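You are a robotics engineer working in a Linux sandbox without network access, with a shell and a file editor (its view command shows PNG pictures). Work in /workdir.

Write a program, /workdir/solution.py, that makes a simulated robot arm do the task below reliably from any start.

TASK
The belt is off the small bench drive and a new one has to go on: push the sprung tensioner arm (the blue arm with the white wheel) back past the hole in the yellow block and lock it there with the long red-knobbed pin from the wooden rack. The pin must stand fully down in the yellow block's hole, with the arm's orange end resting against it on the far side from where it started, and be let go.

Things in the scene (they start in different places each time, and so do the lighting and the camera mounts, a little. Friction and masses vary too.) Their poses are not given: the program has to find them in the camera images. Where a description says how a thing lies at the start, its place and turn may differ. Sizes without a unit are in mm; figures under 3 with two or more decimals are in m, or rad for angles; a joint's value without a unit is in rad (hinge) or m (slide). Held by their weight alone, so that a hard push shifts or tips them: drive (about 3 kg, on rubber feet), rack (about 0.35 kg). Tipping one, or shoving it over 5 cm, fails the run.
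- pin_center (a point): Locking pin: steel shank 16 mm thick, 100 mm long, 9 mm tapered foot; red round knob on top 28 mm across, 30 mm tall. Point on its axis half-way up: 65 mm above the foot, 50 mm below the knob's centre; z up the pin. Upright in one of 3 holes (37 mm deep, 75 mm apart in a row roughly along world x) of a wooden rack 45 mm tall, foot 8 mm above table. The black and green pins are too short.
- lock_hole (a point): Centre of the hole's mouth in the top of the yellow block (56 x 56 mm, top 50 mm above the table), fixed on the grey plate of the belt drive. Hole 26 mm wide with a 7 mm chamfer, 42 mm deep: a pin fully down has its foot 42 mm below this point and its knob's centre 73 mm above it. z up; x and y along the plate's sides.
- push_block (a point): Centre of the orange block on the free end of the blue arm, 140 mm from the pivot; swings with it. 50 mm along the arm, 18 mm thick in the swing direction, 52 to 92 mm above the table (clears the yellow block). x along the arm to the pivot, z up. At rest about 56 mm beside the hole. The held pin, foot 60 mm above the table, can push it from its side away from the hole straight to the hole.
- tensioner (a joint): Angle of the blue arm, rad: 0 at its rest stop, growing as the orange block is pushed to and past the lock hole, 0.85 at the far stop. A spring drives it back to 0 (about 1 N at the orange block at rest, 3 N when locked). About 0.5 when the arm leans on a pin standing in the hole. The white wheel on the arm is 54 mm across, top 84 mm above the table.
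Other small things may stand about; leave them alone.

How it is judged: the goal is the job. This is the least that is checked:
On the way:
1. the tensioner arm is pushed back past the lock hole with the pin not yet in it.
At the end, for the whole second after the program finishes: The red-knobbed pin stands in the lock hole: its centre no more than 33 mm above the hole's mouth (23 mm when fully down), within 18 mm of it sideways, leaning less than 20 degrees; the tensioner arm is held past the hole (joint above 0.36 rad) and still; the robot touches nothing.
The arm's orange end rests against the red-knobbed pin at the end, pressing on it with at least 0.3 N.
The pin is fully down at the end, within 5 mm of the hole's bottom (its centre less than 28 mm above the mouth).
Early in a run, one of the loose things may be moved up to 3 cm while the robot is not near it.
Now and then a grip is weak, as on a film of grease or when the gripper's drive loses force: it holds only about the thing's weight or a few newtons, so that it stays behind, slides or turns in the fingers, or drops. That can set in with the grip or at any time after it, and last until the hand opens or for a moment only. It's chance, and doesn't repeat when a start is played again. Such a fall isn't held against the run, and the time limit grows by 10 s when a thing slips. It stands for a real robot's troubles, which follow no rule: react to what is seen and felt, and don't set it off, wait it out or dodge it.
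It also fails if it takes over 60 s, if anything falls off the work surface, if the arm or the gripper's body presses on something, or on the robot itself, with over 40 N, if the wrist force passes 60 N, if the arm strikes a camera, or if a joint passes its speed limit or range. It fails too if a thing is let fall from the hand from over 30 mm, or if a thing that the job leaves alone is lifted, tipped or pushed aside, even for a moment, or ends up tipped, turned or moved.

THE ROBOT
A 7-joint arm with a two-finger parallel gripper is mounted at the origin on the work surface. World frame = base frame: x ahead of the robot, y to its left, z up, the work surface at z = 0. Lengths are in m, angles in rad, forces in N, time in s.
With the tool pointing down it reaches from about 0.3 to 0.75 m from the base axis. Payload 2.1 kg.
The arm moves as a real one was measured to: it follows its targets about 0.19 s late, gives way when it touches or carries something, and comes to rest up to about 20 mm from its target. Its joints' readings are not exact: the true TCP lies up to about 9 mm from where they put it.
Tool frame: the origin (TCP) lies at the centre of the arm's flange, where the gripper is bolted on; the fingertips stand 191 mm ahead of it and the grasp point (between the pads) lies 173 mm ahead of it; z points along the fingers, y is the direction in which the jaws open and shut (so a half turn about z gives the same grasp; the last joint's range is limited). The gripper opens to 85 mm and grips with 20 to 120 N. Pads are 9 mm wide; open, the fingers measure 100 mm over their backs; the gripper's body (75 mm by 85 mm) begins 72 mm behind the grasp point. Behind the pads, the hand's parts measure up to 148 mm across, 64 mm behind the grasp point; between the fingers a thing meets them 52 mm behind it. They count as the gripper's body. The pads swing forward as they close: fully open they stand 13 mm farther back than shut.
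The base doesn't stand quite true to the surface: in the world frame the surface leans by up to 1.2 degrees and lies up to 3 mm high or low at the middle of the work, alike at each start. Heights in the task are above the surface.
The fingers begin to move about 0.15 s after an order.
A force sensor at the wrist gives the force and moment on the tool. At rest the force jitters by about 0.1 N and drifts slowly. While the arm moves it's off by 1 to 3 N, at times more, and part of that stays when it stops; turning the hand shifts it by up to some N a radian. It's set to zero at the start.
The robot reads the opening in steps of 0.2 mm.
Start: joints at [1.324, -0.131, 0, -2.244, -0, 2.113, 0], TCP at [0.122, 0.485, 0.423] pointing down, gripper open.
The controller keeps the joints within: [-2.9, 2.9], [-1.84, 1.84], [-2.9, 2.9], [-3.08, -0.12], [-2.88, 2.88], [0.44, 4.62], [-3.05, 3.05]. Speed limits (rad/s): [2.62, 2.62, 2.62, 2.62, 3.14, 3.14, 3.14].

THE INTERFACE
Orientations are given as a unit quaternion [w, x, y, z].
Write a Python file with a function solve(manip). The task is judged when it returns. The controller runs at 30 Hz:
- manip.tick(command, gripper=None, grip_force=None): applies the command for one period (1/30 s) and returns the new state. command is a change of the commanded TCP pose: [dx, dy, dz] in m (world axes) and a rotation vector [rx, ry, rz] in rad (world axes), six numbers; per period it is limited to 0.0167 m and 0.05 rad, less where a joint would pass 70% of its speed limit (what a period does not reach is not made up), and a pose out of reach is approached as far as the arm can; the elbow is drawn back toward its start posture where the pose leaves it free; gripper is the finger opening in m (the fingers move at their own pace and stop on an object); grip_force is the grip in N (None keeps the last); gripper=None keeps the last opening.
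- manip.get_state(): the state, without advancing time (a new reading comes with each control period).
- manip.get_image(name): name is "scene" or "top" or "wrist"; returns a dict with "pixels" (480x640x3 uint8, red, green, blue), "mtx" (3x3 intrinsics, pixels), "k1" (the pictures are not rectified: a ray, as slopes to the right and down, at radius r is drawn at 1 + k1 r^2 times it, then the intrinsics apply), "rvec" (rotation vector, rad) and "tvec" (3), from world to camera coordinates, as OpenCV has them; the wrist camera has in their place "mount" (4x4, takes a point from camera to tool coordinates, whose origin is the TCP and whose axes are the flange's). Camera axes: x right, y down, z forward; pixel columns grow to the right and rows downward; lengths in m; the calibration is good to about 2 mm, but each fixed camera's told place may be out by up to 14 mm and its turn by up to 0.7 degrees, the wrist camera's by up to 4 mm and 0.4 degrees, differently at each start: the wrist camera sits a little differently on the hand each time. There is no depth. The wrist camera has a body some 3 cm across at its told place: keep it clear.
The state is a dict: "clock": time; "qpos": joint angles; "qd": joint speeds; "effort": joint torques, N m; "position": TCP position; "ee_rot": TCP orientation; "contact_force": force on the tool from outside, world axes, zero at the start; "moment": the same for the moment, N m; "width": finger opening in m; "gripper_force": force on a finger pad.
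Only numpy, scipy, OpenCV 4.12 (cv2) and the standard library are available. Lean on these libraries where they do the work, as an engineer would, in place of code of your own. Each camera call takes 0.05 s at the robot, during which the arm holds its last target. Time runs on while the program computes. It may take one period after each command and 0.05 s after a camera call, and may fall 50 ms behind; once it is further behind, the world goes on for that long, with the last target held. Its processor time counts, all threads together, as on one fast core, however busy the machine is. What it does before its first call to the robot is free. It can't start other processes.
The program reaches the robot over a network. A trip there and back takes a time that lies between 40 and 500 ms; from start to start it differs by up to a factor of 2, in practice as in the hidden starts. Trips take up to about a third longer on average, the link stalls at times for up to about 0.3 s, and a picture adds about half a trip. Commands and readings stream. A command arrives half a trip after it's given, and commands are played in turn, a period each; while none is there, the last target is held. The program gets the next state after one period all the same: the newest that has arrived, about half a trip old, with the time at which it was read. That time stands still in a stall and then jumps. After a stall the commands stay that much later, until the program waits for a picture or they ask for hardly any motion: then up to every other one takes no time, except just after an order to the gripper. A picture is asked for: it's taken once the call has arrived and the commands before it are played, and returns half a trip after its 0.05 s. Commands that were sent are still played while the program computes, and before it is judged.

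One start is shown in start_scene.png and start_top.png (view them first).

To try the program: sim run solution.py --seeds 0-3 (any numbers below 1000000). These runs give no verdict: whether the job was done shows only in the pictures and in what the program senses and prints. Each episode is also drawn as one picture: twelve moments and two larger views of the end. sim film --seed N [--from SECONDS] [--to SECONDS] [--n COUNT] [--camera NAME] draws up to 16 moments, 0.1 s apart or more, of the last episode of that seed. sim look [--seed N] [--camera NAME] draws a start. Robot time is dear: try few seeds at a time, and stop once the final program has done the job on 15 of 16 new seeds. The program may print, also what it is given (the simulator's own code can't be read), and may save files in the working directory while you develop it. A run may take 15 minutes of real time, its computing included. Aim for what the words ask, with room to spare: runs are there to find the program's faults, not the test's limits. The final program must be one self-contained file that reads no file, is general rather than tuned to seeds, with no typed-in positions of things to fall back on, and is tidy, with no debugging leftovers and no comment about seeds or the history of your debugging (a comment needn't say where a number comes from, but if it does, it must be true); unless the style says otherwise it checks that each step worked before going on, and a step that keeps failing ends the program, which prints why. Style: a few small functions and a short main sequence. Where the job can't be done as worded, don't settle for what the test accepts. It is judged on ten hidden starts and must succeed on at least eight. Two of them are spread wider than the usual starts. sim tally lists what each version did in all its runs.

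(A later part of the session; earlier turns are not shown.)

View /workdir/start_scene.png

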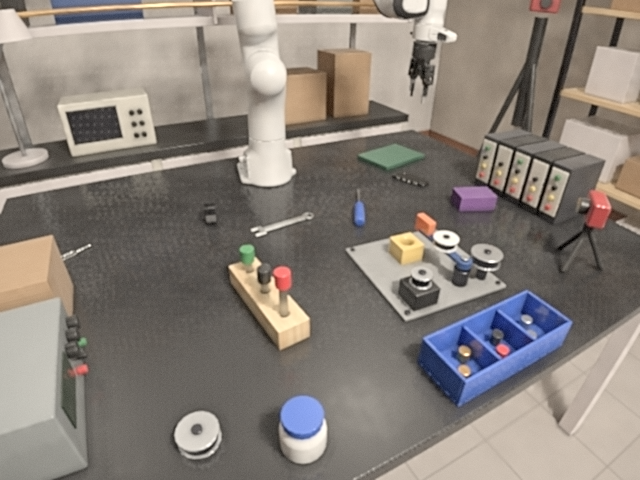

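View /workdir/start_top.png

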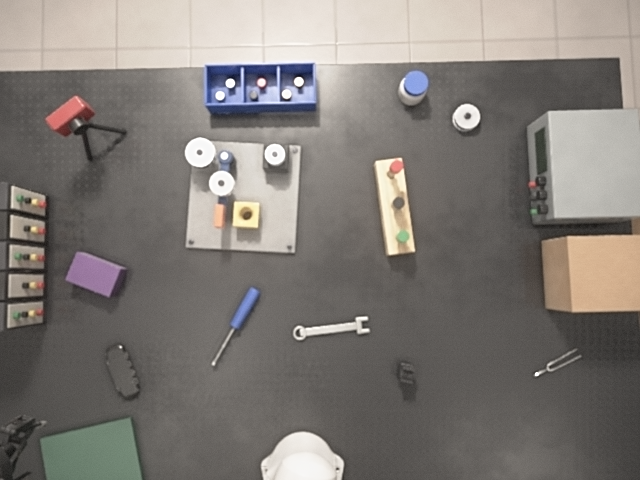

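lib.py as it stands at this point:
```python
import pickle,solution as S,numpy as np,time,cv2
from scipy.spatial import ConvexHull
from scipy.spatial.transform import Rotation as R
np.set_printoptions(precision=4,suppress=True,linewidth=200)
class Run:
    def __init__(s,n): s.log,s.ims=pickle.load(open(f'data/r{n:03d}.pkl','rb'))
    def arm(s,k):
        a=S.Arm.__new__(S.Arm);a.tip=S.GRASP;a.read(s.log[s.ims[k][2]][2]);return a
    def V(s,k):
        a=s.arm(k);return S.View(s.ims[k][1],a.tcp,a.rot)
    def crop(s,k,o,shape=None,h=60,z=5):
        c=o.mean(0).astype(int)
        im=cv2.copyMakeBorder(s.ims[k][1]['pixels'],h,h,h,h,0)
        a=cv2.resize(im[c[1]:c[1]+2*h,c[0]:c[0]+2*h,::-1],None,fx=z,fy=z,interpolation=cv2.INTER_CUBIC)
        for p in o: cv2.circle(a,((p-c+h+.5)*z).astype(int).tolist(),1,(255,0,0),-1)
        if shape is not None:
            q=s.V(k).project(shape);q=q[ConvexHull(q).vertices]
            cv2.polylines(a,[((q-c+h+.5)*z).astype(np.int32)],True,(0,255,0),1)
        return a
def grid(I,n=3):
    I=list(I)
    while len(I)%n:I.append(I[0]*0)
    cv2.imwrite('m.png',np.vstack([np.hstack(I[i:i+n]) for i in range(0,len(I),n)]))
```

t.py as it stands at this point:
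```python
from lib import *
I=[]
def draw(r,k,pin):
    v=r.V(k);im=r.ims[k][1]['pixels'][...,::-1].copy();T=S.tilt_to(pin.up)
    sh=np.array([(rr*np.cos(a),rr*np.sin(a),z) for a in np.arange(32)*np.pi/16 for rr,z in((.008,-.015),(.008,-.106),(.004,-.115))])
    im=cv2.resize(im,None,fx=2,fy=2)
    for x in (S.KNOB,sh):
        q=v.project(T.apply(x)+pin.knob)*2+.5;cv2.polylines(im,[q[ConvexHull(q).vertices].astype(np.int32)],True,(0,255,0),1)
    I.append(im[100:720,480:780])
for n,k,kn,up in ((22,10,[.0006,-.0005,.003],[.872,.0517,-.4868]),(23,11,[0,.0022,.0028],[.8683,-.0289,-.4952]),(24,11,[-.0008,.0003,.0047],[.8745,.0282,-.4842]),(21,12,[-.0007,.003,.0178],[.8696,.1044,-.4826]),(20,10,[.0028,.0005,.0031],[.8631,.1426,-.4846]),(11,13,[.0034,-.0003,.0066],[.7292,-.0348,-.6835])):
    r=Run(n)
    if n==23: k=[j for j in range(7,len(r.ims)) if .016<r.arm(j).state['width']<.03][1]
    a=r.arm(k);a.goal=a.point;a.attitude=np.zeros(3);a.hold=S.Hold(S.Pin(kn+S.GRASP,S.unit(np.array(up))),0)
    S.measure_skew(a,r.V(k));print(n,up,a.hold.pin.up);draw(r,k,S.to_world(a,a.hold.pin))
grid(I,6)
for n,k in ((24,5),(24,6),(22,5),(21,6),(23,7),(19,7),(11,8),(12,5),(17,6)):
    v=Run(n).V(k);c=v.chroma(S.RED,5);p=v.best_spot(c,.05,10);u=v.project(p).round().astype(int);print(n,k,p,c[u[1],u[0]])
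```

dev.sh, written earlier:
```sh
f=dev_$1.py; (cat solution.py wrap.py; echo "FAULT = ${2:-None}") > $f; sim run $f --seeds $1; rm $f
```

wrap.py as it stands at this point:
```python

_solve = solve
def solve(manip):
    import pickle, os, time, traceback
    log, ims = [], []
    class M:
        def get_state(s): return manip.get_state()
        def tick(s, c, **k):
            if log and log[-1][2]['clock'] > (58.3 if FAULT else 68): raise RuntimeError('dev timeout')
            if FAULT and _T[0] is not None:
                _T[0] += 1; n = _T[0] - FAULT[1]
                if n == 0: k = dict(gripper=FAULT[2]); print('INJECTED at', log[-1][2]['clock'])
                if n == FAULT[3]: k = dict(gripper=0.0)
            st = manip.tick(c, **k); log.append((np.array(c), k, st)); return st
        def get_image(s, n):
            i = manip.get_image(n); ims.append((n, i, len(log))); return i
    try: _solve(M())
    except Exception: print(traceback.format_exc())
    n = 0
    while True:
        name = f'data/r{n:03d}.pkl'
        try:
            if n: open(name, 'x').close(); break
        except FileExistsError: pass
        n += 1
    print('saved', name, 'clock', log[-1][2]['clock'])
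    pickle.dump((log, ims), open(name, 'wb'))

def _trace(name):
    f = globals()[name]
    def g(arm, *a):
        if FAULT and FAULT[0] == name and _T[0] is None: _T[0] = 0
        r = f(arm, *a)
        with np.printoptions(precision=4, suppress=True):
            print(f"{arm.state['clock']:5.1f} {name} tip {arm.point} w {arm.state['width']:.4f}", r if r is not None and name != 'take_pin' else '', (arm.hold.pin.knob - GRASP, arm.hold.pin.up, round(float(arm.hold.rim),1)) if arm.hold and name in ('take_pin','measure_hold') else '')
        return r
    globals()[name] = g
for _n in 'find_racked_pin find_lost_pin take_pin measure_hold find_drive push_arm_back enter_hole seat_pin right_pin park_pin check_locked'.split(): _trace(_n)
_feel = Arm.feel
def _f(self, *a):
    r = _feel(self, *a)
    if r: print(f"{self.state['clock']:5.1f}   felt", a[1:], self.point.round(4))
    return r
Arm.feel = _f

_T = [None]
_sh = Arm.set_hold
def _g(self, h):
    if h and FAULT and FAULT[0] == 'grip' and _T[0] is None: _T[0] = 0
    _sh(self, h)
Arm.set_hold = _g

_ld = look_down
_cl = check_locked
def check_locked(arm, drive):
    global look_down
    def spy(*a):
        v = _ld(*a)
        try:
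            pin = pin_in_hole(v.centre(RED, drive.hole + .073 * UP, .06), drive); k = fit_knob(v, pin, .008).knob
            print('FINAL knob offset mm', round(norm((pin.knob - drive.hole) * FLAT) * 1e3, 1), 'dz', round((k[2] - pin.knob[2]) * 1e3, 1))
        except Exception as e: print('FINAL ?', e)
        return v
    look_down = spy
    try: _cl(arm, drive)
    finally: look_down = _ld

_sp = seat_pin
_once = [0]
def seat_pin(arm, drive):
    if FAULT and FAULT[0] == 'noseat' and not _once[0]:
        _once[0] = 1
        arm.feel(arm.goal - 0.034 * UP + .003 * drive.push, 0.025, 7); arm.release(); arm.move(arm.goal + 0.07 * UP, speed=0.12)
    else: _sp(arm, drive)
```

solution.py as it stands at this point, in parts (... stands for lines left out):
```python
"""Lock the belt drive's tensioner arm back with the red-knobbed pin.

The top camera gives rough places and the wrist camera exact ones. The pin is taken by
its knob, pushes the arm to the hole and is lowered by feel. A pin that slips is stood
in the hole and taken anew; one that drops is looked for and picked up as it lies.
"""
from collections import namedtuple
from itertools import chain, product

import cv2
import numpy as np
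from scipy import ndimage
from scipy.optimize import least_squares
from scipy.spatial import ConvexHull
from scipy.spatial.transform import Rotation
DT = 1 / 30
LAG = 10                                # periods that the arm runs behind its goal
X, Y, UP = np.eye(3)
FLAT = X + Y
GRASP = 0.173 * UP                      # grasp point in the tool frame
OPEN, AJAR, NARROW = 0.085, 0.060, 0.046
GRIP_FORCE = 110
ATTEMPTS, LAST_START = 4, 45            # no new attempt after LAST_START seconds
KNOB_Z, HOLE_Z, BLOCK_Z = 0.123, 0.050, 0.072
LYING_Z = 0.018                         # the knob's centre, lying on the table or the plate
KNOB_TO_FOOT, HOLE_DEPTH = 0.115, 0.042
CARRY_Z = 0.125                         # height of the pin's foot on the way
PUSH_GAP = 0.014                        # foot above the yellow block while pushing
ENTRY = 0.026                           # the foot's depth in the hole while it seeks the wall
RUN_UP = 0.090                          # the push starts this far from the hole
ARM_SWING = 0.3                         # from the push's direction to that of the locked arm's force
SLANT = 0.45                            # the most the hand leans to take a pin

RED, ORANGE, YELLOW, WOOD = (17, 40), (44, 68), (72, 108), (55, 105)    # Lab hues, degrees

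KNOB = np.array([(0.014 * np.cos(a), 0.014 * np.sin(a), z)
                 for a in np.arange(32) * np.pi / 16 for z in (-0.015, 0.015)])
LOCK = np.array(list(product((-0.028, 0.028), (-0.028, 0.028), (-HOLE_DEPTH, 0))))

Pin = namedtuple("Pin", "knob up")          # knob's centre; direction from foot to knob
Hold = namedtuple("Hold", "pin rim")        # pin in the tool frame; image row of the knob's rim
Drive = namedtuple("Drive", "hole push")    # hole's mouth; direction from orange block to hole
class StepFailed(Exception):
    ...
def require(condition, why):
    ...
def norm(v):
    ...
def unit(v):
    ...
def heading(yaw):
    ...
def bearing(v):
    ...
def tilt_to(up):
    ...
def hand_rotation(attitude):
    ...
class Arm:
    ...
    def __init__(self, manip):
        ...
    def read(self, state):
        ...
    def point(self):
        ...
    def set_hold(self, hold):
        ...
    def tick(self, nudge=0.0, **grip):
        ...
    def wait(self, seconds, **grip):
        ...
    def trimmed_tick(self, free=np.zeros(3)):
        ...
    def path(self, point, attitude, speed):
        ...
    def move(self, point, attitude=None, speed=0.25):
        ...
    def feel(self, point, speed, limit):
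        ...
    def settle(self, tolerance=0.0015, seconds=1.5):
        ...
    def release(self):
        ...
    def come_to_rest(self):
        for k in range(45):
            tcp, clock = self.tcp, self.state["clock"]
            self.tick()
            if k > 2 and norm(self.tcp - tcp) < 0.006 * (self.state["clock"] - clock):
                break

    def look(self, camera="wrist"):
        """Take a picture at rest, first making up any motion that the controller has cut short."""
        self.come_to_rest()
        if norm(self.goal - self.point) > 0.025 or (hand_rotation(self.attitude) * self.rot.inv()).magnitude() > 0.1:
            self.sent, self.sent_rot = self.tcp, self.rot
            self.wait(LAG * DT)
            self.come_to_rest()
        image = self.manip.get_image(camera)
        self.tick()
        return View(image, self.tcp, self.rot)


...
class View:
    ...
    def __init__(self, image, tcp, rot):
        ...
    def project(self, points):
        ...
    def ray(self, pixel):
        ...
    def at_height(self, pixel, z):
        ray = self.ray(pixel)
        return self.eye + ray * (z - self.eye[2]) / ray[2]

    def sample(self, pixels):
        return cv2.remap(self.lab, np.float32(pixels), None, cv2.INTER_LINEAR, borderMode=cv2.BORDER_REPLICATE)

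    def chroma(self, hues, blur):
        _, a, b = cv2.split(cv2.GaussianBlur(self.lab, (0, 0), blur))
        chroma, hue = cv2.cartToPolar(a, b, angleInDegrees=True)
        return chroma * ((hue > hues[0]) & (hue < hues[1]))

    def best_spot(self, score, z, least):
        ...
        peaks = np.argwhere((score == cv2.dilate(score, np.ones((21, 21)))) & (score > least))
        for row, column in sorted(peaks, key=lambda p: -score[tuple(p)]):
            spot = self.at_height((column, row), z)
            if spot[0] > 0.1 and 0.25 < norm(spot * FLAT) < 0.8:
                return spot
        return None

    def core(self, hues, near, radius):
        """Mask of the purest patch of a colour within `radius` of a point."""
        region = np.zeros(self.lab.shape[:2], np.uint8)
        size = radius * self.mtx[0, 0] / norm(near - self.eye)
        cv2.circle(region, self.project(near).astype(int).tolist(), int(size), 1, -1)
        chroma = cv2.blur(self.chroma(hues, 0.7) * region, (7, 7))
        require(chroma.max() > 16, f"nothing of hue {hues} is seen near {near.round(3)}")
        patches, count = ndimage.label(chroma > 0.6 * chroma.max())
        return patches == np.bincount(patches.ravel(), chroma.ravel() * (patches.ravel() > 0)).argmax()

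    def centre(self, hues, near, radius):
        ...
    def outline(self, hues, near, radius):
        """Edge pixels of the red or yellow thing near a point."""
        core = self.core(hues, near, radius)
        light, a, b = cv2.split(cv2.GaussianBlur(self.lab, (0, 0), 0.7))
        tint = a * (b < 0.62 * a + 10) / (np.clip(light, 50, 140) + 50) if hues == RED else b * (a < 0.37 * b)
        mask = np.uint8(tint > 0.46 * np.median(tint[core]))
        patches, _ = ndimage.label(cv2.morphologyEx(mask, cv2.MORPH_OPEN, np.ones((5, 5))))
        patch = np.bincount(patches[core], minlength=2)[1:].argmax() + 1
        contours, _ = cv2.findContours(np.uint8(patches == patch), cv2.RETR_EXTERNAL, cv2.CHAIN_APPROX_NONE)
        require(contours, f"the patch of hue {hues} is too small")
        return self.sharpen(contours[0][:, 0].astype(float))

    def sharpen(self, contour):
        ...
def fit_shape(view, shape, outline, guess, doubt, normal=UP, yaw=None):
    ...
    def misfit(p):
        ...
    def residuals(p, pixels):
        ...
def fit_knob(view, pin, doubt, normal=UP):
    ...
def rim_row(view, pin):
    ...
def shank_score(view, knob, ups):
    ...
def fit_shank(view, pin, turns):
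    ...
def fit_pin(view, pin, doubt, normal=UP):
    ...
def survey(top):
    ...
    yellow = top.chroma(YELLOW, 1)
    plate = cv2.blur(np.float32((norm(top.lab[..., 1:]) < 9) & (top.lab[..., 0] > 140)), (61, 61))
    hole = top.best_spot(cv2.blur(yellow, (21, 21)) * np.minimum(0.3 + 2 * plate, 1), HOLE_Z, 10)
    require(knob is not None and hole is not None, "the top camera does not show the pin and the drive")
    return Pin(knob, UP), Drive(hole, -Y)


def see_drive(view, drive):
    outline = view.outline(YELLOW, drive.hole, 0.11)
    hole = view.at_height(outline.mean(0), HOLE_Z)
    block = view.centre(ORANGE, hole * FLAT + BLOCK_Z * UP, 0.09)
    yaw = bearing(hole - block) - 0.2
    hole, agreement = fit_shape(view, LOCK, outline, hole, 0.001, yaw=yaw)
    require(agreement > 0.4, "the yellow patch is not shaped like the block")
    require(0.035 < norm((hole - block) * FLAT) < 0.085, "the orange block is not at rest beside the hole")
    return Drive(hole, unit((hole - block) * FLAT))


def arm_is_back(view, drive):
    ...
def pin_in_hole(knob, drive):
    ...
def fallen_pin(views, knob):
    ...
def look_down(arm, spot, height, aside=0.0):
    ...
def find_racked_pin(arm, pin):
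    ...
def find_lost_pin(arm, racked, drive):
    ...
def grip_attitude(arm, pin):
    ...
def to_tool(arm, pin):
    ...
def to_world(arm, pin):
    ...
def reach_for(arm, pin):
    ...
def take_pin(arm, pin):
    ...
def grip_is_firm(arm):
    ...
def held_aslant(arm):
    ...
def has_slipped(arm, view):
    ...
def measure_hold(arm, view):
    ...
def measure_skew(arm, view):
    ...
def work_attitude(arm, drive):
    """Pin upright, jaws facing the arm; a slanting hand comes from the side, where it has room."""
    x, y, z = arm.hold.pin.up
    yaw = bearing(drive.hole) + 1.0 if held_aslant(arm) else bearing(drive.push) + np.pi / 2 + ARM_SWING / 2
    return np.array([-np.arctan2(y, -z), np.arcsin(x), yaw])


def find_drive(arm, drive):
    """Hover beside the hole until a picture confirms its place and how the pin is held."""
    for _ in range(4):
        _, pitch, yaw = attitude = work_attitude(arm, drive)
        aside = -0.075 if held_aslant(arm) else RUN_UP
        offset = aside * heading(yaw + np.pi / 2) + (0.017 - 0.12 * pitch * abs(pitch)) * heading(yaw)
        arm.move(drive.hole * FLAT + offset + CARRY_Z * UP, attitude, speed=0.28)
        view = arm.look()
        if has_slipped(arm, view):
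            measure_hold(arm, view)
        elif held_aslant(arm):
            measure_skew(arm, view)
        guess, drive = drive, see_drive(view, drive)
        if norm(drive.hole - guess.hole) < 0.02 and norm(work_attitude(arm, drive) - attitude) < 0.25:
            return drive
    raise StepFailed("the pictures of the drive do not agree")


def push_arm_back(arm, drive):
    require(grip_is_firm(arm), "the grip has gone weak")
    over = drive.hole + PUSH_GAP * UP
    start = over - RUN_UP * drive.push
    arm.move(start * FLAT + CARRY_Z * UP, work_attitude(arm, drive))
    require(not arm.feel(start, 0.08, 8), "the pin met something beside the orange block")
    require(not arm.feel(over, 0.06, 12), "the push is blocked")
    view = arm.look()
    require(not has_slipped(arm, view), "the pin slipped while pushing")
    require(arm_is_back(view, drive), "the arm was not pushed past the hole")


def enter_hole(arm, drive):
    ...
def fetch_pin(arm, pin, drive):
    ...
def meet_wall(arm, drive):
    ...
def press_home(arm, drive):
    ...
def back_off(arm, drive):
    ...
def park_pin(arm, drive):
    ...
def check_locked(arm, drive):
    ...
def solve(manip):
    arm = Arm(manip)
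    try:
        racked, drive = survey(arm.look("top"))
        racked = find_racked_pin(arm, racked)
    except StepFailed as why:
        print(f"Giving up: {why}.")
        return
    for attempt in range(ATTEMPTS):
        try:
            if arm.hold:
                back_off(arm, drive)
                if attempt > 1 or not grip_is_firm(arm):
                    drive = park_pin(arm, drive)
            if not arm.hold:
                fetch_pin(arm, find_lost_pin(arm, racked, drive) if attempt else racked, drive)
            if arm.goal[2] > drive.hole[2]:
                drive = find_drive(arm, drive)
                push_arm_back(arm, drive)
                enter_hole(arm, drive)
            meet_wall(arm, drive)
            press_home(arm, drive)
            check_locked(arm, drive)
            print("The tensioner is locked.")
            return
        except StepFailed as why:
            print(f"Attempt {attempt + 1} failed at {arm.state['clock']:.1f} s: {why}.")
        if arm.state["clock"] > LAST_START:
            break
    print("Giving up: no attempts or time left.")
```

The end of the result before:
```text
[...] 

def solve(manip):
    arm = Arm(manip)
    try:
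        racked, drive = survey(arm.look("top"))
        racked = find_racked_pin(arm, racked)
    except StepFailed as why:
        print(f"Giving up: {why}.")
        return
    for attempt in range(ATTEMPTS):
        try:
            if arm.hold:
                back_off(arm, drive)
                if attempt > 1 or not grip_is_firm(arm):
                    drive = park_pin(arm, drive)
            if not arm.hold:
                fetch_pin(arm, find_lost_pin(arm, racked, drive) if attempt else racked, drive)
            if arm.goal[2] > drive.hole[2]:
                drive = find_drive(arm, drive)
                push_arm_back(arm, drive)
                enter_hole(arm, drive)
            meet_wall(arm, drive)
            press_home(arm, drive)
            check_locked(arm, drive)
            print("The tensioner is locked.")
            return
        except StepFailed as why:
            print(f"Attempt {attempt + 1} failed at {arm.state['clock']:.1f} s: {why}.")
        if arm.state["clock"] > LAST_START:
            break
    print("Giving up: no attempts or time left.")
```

```bash
cd /workdir; python3 - <<'E'
s=open('solution.py').read()
def rep(a,b):
    global s
    assert a in s,a
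    s=s.replace(a,b)
def cut(a,b,new):
    global s
    i=s.index(a);j=s.index(b,i) if b else len(s)
    s=s[:i]+new+s[j:]
cut("The top camera gives",'"""\nfrom coll','''The top camera gives rough places and the wrist camera exact ones. The pin is taken by its
knob, pushes the arm to the hole and is lowered by feel. If it slips it is measured again, or
stood in the hole and gripped anew; if it drops it is looked for and picked up as it lies.
''')
cut("    def look(self","# ----",'''    def off_goal(self):
        turn = hand_rotation(self.attitude) * self.rot.inv()
        return norm(self.goal - self.point) > 0.025 or turn.magnitude() > 0.1

    def look(self, camera="wrist"):
        """Take a picture at rest; again if the hand still moved or the controller cut its motion short."""
        for last in (False, True):
            self.come_to_rest()
            tcp, image = self.tcp, self.manip.get_image(camera)
            self.tick()
            at_rest = norm(self.tcp - tcp) < 0.002
            if last or (at_rest and not self.off_goal()):
                return View(image, self.tcp, self.rot)
            if at_rest:
                self.sent, self.sent_rot = self.tcp, self.rot
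                self.wait(LAG * DT)


''')
rep("patches, count = ndimage","patches, _ = ndimage")
rep('''RED, ORANGE, YELLOW, WOOD = (17, 40), (44, 68), (72, 108), (55, 105)    # Lab hues, degrees
''','''Colour = namedtuple("Colour", "name low high")      # range of Lab hues, in degrees
RED, ORANGE = Colour("red", 17, 40), Colour("orange", 44, 68)
YELLOW, WOOD = Colour("yellow", 72, 108), Colour("wooden", 55, 105)
''')
rep("(hue > hues[0]) & (hue < hues[1])","(hue > colour.low) & (hue < colour.high)")
rep("nothing of hue {hues} is","nothing {colour.name} is");rep("the patch of hue {hues} is","the {colour.name} patch is")
s=s.replace("self, hues","self, colour").replace("(hues, ","(colour, ").replace("if hues ==","if colour ==")
rep('''        tint = a * (b < 0.62 * a + 10) / (np.clip(light, 50, 140) + 50) if colour == RED else b * (a < 0.37 * b)
''','''        if colour == RED:       # redness without the orange, raised where the knob is in shade
            tint = a * (b < 0.62 * a + 10) / (np.clip(light, 50, 140) + 50)
        else:                   # yellowness without the orange
            tint = b * (a < 0.37 * b)
''')
cut("def find_drive","def push_arm_back",'''def find_drive(arm, drive):
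    """Hover beside the hole until a picture confirms its place, and check there how the pin is held."""
    for _ in range(4):
        _, pitch, yaw = attitude = work_attitude(arm, drive)
        aside = -0.075 if held_aslant(arm) else RUN_UP
        offset = aside * heading(yaw + np.pi / 2) + (0.017 - 0.12 * pitch * abs(pitch)) * heading(yaw)
        arm.move(drive.hole * FLAT + offset + CARRY_Z * UP, attitude, speed=0.28)
        view = arm.look()
        guess, drive = drive, see_drive(view, drive)
        if norm(drive.hole - guess.hole) < 0.02 and norm(work_attitude(arm, drive) - attitude) < 0.15:
            if has_slipped(arm, view):
                measure_hold(arm, view)
            elif held_aslant(arm):
                measure_skew(arm, view)
            return drive
    raise StepFailed("the pictures of the drive do not agree")


''')
rep('''    for attempt in range(ATTEMPTS):
''','''    doubted = False     # whether a step has already failed with the present grip
    for attempt in range(ATTEMPTS):
''')
rep('''                if attempt > 1 or not grip_is_firm(arm):
                    drive = park_pin(arm, drive)
''','''                if doubted or not grip_is_firm(arm):
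                    drive = park_pin(arm, drive)
            doubted = arm.hold is not None
''')
rep('''def see_drive(view, drive):
''','''def see_drive(view, drive):
    """The drive as the wrist camera sees it, with the arm at rest."""
''')
rep('''def push_arm_back(arm, drive):
''','''def push_arm_back(arm, drive):
    """Go down behind the orange block and push it along until the foot is over the hole."""
''')
open('solution.py','w').write(s)
w=open('wrap.py').read()
w=w.replace('''            if FAULT and _T[0] is not None:''','''            if FAULT and FAULT[2] is None:
                st = dict(manip.tick(c, **k))
                if _T[0] == 0 and st['width'] > .05: _T[0] = 1
                if _T[0] == 0: st['gripper_force'] = 3.
                log.append((np.array(c), k, st)); return st
            if FAULT and _T[0] is not None:''')
open('wrap.py','w').write(w)
E
bash dev.sh 19 "('find_drive',0,None,0)" > o1 & bash dev.sh 16 "('find_drive',10,0.05,14)" > o2 & bash dev.sh 20 "('push_arm_back',80,0.031,5)" > o3; wait; cat o1 o2 o3
```

```text
seed 19: ran (46.65 s, 0.07 s of it while the program computed)
  peaks (forces smoothed over 0.04 s; joint_speed as a share of its limit): {'wrist_N': 14.69, 'joint_speed': 0.44}
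  printed:
      5.0 find_racked_pin tip [ 0.5217 -0.2633  0.2157] w 0.0855 Pin(knob=array([ 0.466 , -0.2933,  0.123 ]), up=array([0., 0., 1.])) 
     10.0 take_pin tip [ 0.4581 -0.2923  0.0045] w 0.0175  (array([-0.0096,  0.003 , -0.0032]), array([ 0.003, -0.   , -1.   ]), 329.4)
     17.1 find_drive tip [0.4846 0.35   0.1177] w 0.0175 Drive(hole=array([0.4672, 0.2632, 0.0498]), push=array([-0.1332, -0.9911, -0.    ])) 
    Attempt 1 failed at 17.1 s: the grip has gone weak.
     17.3 back_off tip [0.4847 0.35   0.1177] w 0.0175  
     18.3 find_drive tip [0.4832 0.3513 0.1169] w 0.0175 Drive(hole=array([0.4672, 0.2635, 0.05  ]), push=array([-0.1367, -0.9906, -0.    ])) 
     23.2   felt (0.04, 9) [0.4686 0.2637 0.0502]
     25.4   felt (0.04, 9) [0.4557 0.2574 0.0494]
     27.7   felt (0.04, 9) [0.4536 0.2563 0.0497]
    Attempt 2 failed at 28.9 s: the pin does not enter the hole.
    Attempt 3 failed at 30.7 s: the pin has left the fingers.
     35.2 find_lost_pin tip [0.4033 0.251  0.2427] w 0.0850 Pin(knob=array([0.3401, 0.3256, 0.018 ]), up=array([-0.9768,  0.2076,  0.0523])) 
    Attempt 4 failed at 45.2 s: the fingers have no firm hold on the knob.
    Giving up: no attempts or time left.
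    saved data/r026.pkl clock 45.2167
seed 19 drawn, picture: /workdir/pics/film_28_19.png
1 run
seed 16: ran (55.77 s, 0.23 s of it while the program computed)
  peaks (forces smoothed over 0.04 s; joint_speed as a share of its limit): {'wrist_N': 18.41, 'joint_speed': 0.69}
  printed:
      3.9 find_racked_pin tip [ 0.5162 -0.2014  0.2185] w 0.0855 Pin(knob=array([ 0.4913, -0.2008,  0.123 ]), up=array([0., 0., 1.])) 
      8.5 take_pin tip [ 0.4903 -0.2009  0.0091] w 0.0242  (array([-0.0007,  0.0017, -0.0036]), array([-0.004,  0.   , -1.   ]), 349.4)
    INJECTED at 10.5417
    Attempt 1 failed at 11.7 s: the pin has left the fingers.
     16.5 find_lost_pin tip [ 0.4533 -0.1515  0.2412] w 0.0850 Pin(knob=array([ 0.3905, -0.1257,  0.018 ]), up=array([-0.9768,  0.2076,  0.0523])) 
     27.1 take_pin tip [ 0.5007 -0.1312  0.0116] w 0.0237  (array([0.0007, 0.0001, 0.0031]), array([ 0.8639,  0.1391, -0.484 ]), 335.6)
     37.5 find_drive tip [0.4966 0.0719 0.1157] w 0.0236 Drive(hole=array([0.4471, 0.193 , 0.0544]), push=array([ 0.085 , -0.9964, -0.    ])) 
     42.4 push_arm_back tip [0.4398 0.1983 0.0693] w 0.0236  
     45.4 enter_hole tip [0.446  0.1921 0.035 ] w 0.0236  
     47.2 meet_wall tip [0.4509 0.2014 0.0279] w 0.0236  
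     48.9   felt (0.025, 7) [0.4492 0.2055 0.0175]
     50.4 press_home tip [0.4195 0.2351 0.1478] w 0.0850  
    FINAL knob offset mm 30.2 dz 4.8
    Attempt 2 failed at 54.3 s: the pin leans too far.
    Giving up: no attempts or time left.
    saved data/r027.pkl clock 54.3
seed 16 drawn, picture: /workdir/pics/film_27_16.png
1 run
seed 20: ran (39.9 s, 0.32 s of it while the program computed)
  peaks (forces smoothed over 0.04 s; joint_speed as a share of its limit): {'wrist_N': 15.84, 'joint_speed': 0.5}
  printed:
      5.2 find_racked_pin tip [ 0.5122 -0.4447  0.2128] w 0.0855 Pin(knob=array([ 0.466 , -0.4318,  0.123 ]), up=array([0., 0., 1.])) 
     10.2 take_pin tip [ 0.4691 -0.4327  0.0067] w 0.0252  (array([ 0.0018,  0.0013, -0.0065]), array([-0.0001, -0.    , -1.    ]), 358.5)
     17.1 find_drive tip [0.4827 0.1726 0.1193] w 0.0252 Drive(hole=array([0.5003, 0.0808, 0.0498]), push=array([ 0.2324, -0.9726, -0.    ])) 
    INJECTED at 19.7667
    Attempt 1 failed at 21.2 s: the pin slipped while pushing.
     23.3 back_off tip [0.4787 0.1658 0.0725] w 0.0249  
     24.4 measure_hold tip [0.4764 0.181  0.1217] w 0.0249  (array([-0.0007, -0.0004, -0.001 ]), array([-0.0268,  0.1164, -0.9928]), 343.2)
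     24.4 find_drive tip [0.4764 0.181  0.1217] w 0.0249 Drive(hole=array([0.5003, 0.0815, 0.0499]), push=array([ 0.2237, -0.9746, -0.    ])) 
     28.7 push_arm_back tip [0.4978 0.0943 0.0639] w 0.0249  
     32.3 enter_hole tip [0.4998 0.0835 0.0274] w 0.0249  
     33.8   felt (0.018, 3) [0.4979 0.0902 0.0215]
     33.8 meet_wall tip [0.4979 0.0902 0.0215] w 0.0249  
     35.0   felt (0.025, 7) [0.4988 0.0898 0.0163]
     36.6 press_home tip [0.5016 0.0864 0.1407] w 0.0850  
    FINAL knob offset mm 16.0 dz -2.5
     38.4 check_locked tip [0.5459 0.0869 0.2133] w 0.0850  
    The tensioner is locked.
    saved data/r025.pkl clock 38.4167
seed 20 drawn, picture: /workdir/pics/film_29_20.png
1 run
```

```bash
cd /workdir; cat > t.py <<'E'
from lib import *
r=Run(26);print([(k,round(r.log[i[2]][2]['clock'],1)) for k,i in enumerate(r.ims)])
grid([cv2.resize(r.ims[k][1]['pixels'][160:400,200:440,::-1],None,fx=2,fy=2) for k in (2,3,4,5,6,7,-2,-1)],4)
for c,k,s in r.log[r.ims[3][2]-6:r.ims[4][2]+70:3]:
    a=S.Arm.__new__(S.Arm);a.tip=S.GRASP;a.read(s);print(round(s['clock'],2),a.point,s['contact_force'].round(1),round(s['width'],4),round(s['gripper_force'],1))
pin=S.Pin(np.array([.466,-.2933,.123]),S.UP)
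for k in (2,3,4):
    pin=S.fit_knob(r.V(k),pin,.004);print(pin.knob,S.to_tool(r.arm(k),pin).knob-S.GRASP)
print('widths/offsets at first grip')
for n in range(8,28):
    r=Run(n);k=next(k for k in range(2,len(r.ims)) if r.arm(k).state['width']<.03);a=r.arm(k-1)
    p=S.fit_knob(r.V(k-1),S.Pin(a.point,S.UP),.004);q=S.fit_knob(r.V(k),p,.0004)
    print(n,(S.to_tool(a,p).knob-S.GRASP)*1e3,(S.to_tool(r.arm(k),q).knob-S.GRASP)*1e3,r.arm(k).state['width'])
E
python3 t.py
```

View /workdir/m.png

```text
[(0, 0.5), (1, 4.5), (2, 5.0), (3, 6.7), (4, 8.8), (5, 10.0), (6, 15.5), (7, 17.1), (8, 18.3), (9, 33.4), (10, 35.2), (11, 40.9), (12, 44.0), (13, 45.2)]
6.17 [ 0.4692 -0.2934  0.1711] [ 0.8 -0.7 -0.6] 0.0599 0.0
6.28 [ 0.4703 -0.2922  0.1724] [ 0.6 -1.1 -0.5] 0.0599 0.0
6.66 [ 0.47   -0.2925  0.1725] [ 0.8 -1.  -0. ] 0.0599 0.0
6.76 [ 0.4699 -0.2925  0.1724] [ 0.6 -1.1 -0.1] 0.0599 0.0
6.87 [ 0.47   -0.2924  0.1724] [ 0.6 -1.   0. ] 0.0599 0.0
6.97 [ 0.47   -0.2923  0.1722] [ 1.  -1.1  0.1] 0.0599 0.0
7.07 [ 0.4701 -0.2917  0.1708] [ 1.1 -1.4  0.2] 0.0599 0.0
7.17 [ 0.4694 -0.2901  0.1678] [ 0.3 -0.8  0.3] 0.0599 0.0
7.25 [ 0.4683 -0.289   0.1649] [ 0.8 -1.3 -0.5] 0.0599 0.0
7.37 [ 0.4665 -0.2881  0.1611] [ 0.6 -0.9 -0.1] 0.0599 0.0
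7.47 [ 0.4653 -0.288   0.158 ] [ 1.1 -1.1  0.4] 0.0599 0.0
7.57 [ 0.464  -0.2881  0.1543] [ 0.4 -1.1 -0.4] 0.0599 0.0
7.67 [ 0.463  -0.2884  0.1496] [ 0.3 -1.   0.1] 0.0599 0.0
7.75 [ 0.4628 -0.289   0.1445] [ 0.3 -1.4 -0.4] 0.0599 0.0
7.87 [ 0.4632 -0.2898  0.1362] [-0.1 -1.3  0.1] 0.0599 0.0
7.97 [ 0.464  -0.2903  0.1288] [ 0.7 -1.6 -0.4] 0.0599 0.0
8.07 [ 0.4648 -0.2905  0.1222] [ 0.4 -1.2  0.3] 0.0599 0.0
8.17 [ 0.4653 -0.2904  0.1177] [ 0.8 -1.2 -0.4] 0.0599 0.0
8.27 [ 0.4656 -0.2901  0.1161] [ 0.5 -1.1 -0.3] 0.0599 0.0
8.36 [ 0.466  -0.2899  0.116 ] [ 0.4 -1.3 -0.3] 0.0599 0.0
8.45 [ 0.4661 -0.2899  0.1159] [ 0.7 -1.1  0.1] 0.0599 0.0
8.85 [ 0.4661 -0.2904  0.1157] [ 0.7 -1.  -0.3] 0.0599 0.0
8.96 [ 0.4661 -0.2903  0.1156] [ 0.5 -1.  -0.2] 0.0599 0.0
9.06 [ 0.4661 -0.2903  0.1156] [ 0.5 -1.  -0. ] 0.0599 0.0
9.13 [ 0.4662 -0.2902  0.1156] [ 0.5 -0.9 -0.3] 0.0541 0.0
9.26 [ 0.4662 -0.2902  0.1155] [0.6 0.2 0.9] 0.0353 0.8
9.35 [ 0.4666 -0.29    0.116 ] [-0.2  0.  -0.1] 0.0252 108.0
9.46 [ 0.4668 -0.2898  0.116 ] [ 0.6 -0.7  1.1] 0.0252 108.4
9.55 [ 0.4673 -0.2899  0.1162] [ 2.4 -0.5 -0.8] 0.0175 94.2
9.66 [ 0.4678 -0.2898  0.1164] [ 0.8 -0.5  2.7] 0.0175 89.5
10.04 [ 0.4677 -0.29    0.1163] [ 0.7 -0.3  3.3] 0.0175 89.5
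10.12 [ 0.4677 -0.29    0.1163] [ 0.8 -0.4  3.4] 0.0175 89.5
10.23 [ 0.4677 -0.29    0.1163] [ 0.8 -0.5  3.6] 0.0175 89.5
10.34 [ 0.4677 -0.29    0.1163] [1.1 0.  3.1] 0.0175 89.5
10.44 [ 0.4677 -0.2901  0.1164] [1.4 0.1 0.7] 0.0175 89.5
10.54 [ 0.4675 -0.2906  0.1167] [ 0.8 -0.2 -2.2] 0.0175 89.5
10.62 [ 0.4673 -0.2916  0.1175] [-0.  -0.4 -2.6] 0.0175 89.4
10.73 [ 0.467  -0.2932  0.1214] [ 0.1 -0.3 -2.5] 0.0175 89.2
10.82 [ 0.4665 -0.2935  0.127 ] [-0.   0.2 -2.2] 0.0175 89.2
10.93 [ 0.4659 -0.2935  0.1358] [ 0.3 -0.6 -2.5] 0.0175 89.2
11.04 [ 0.4656 -0.2929  0.1446] [ 0.4 -1.2 -1.5] 0.0175 89.3
11.12 [ 0.466  -0.2924  0.1494] [-0.  -1.4 -0.8] 0.0175 89.4
11.24 [ 0.4664 -0.2915  0.1533] [ 0.8 -1.2 -0.7] 0.0175 89.4
11.32 [ 0.4665 -0.291   0.1536] [ 1.  -0.7 -1.5] 0.0175 89.4
[ 0.4654 -0.292   0.1197] [-0.0578  0.0292  0.095 ]
[ 0.4663 -0.2906  0.1182] [-0.0031 -0.001   0.0543]
[ 0.4685 -0.2894  0.1192] [ 0.0025 -0.0011 -0.0035]
widths/offsets at first grip
8 [ 1.5427 -1.6054  0.301 ] [1.6155 1.9669 0.9028] 0.024613000000000003
9 [-0.8198 -0.6561 -4.1552] [-1.1871 -0.9786 -3.9158] 0.024764
10 [ 2.2278 -1.1743 -4.0037] [ 2.1354  2.9297 -3.6558] 0.025066
11 [ 0.4275 -0.2881 -2.7412] [ 0.1235 -0.2515 -2.6573] 0.023858
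12 [ 2.154  -1.0425 -7.2637] [ 2.1366  1.4649 -7.0908] 0.025368
13 [ 1.0672 -1.1932 -4.4473] [ 0.4237 -1.0855 -4.4466] 0.024915000000000003
14 [ 1.0935 -1.9344 -6.6933] [ 1.0409  1.5917 -6.4863] 0.025368
15 [ 0.5494  1.1916 -1.7754] [ 0.4488  3.6215 -1.5689] 0.02416
16 [-0.1137 -3.7312 -2.8456] [-0.4449  4.4542 -2.7181] 0.024764
17 [ 0.4883  0.4409 -1.952 ] [ 0.3281  3.6967 -1.7524] 0.02416
18 [ 1.024 -1.415 -4.544] [ 1.2718 -0.418  -4.3466] 0.024915000000000003
19 [-0.1052 -0.9186 -4.2951] [-0.7306  1.6177 -3.9861] 0.025066
20 [ 0.16   -1.4815 -3.4911] [-0.594   1.7934 -3.3585] 0.024009000000000003
21 [ 1.0544 -0.4112 -2.2211] [ 0.5062  3.6548 -2.0341] 0.024311000000000003
22 [ 0.114  -1.5517 -3.6739] [-0.6032  1.692  -3.525 ] 0.02416
23 [-0.3067 -0.8005 -4.7294] [-0.6189  1.628  -4.5497] 0.025066
24 [ 0.8411 -0.2323 -5.7519] [ 1.2489  0.3982 -5.2907] 0.024462
25 [ 2.088  -1.3024 -6.3126] [ 1.9257  1.3272 -6.2007] 0.025217000000000003
26 [ 2.6238 -1.0576 -3.2822] [-9.4622  2.9834 -2.9688] 0.017516
27 [ 0.2554 -1.5412 -3.5094] [-0.531  1.69  -3.401] 0.02416
```

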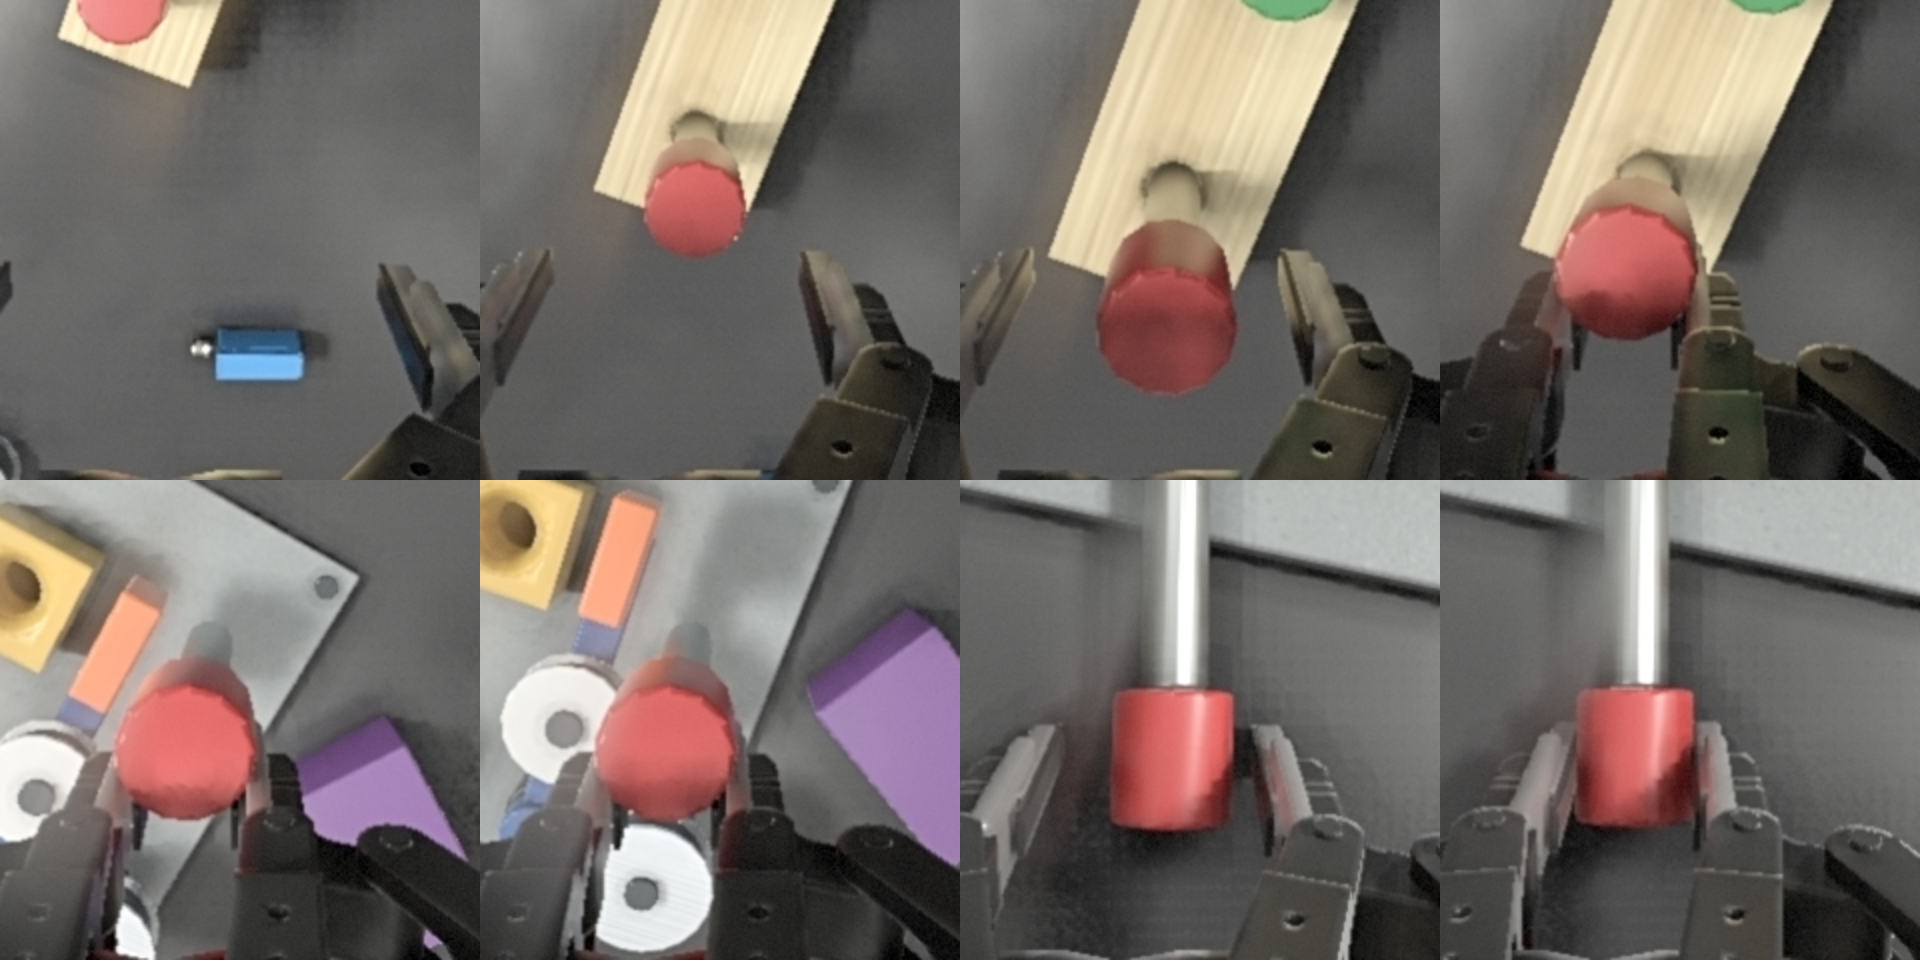

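```bash
cd /workdir; cat > t.py <<'E'
from lib import *
I=[]
for n in (8,9,10,11,12,13,15,16,18,19,20,24,25,26):
    r=Run(n);k=next(k for k in range(2,len(r.ims)) if r.arm(k).state['width']<.03)-1
    k=1
    a=r.arm(k);v=r.V(k);w=a.state['width']/2;zt=.191-.013
    z=6;x0,y0=370,260
    im=r.ims[k][1]['pixels'][y0:y0+90,x0:x0+65,::-1];im=cv2.resize((255*(im/255.)**.7).astype(np.uint8),None,fx=z,fy=z,interpolation=cv2.INTER_CUBIC)
    q=v.project(a.tcp+a.rot.apply([[-.0045,-w,zt],[.0045,-w,zt],[.0045,-w,zt-.036],[-.0045,-w,zt-.036]]))
    cv2.polylines(im,[((q-[x0,y0]+.5)*z).astype(np.int32)],True,(0,255,0),1);cv2.putText(im,str(n),(5,25),0,.8,(0,255,0),2);I.append(im)
grid(I,5)
E
python3 t.py
```

View /workdir/m.png

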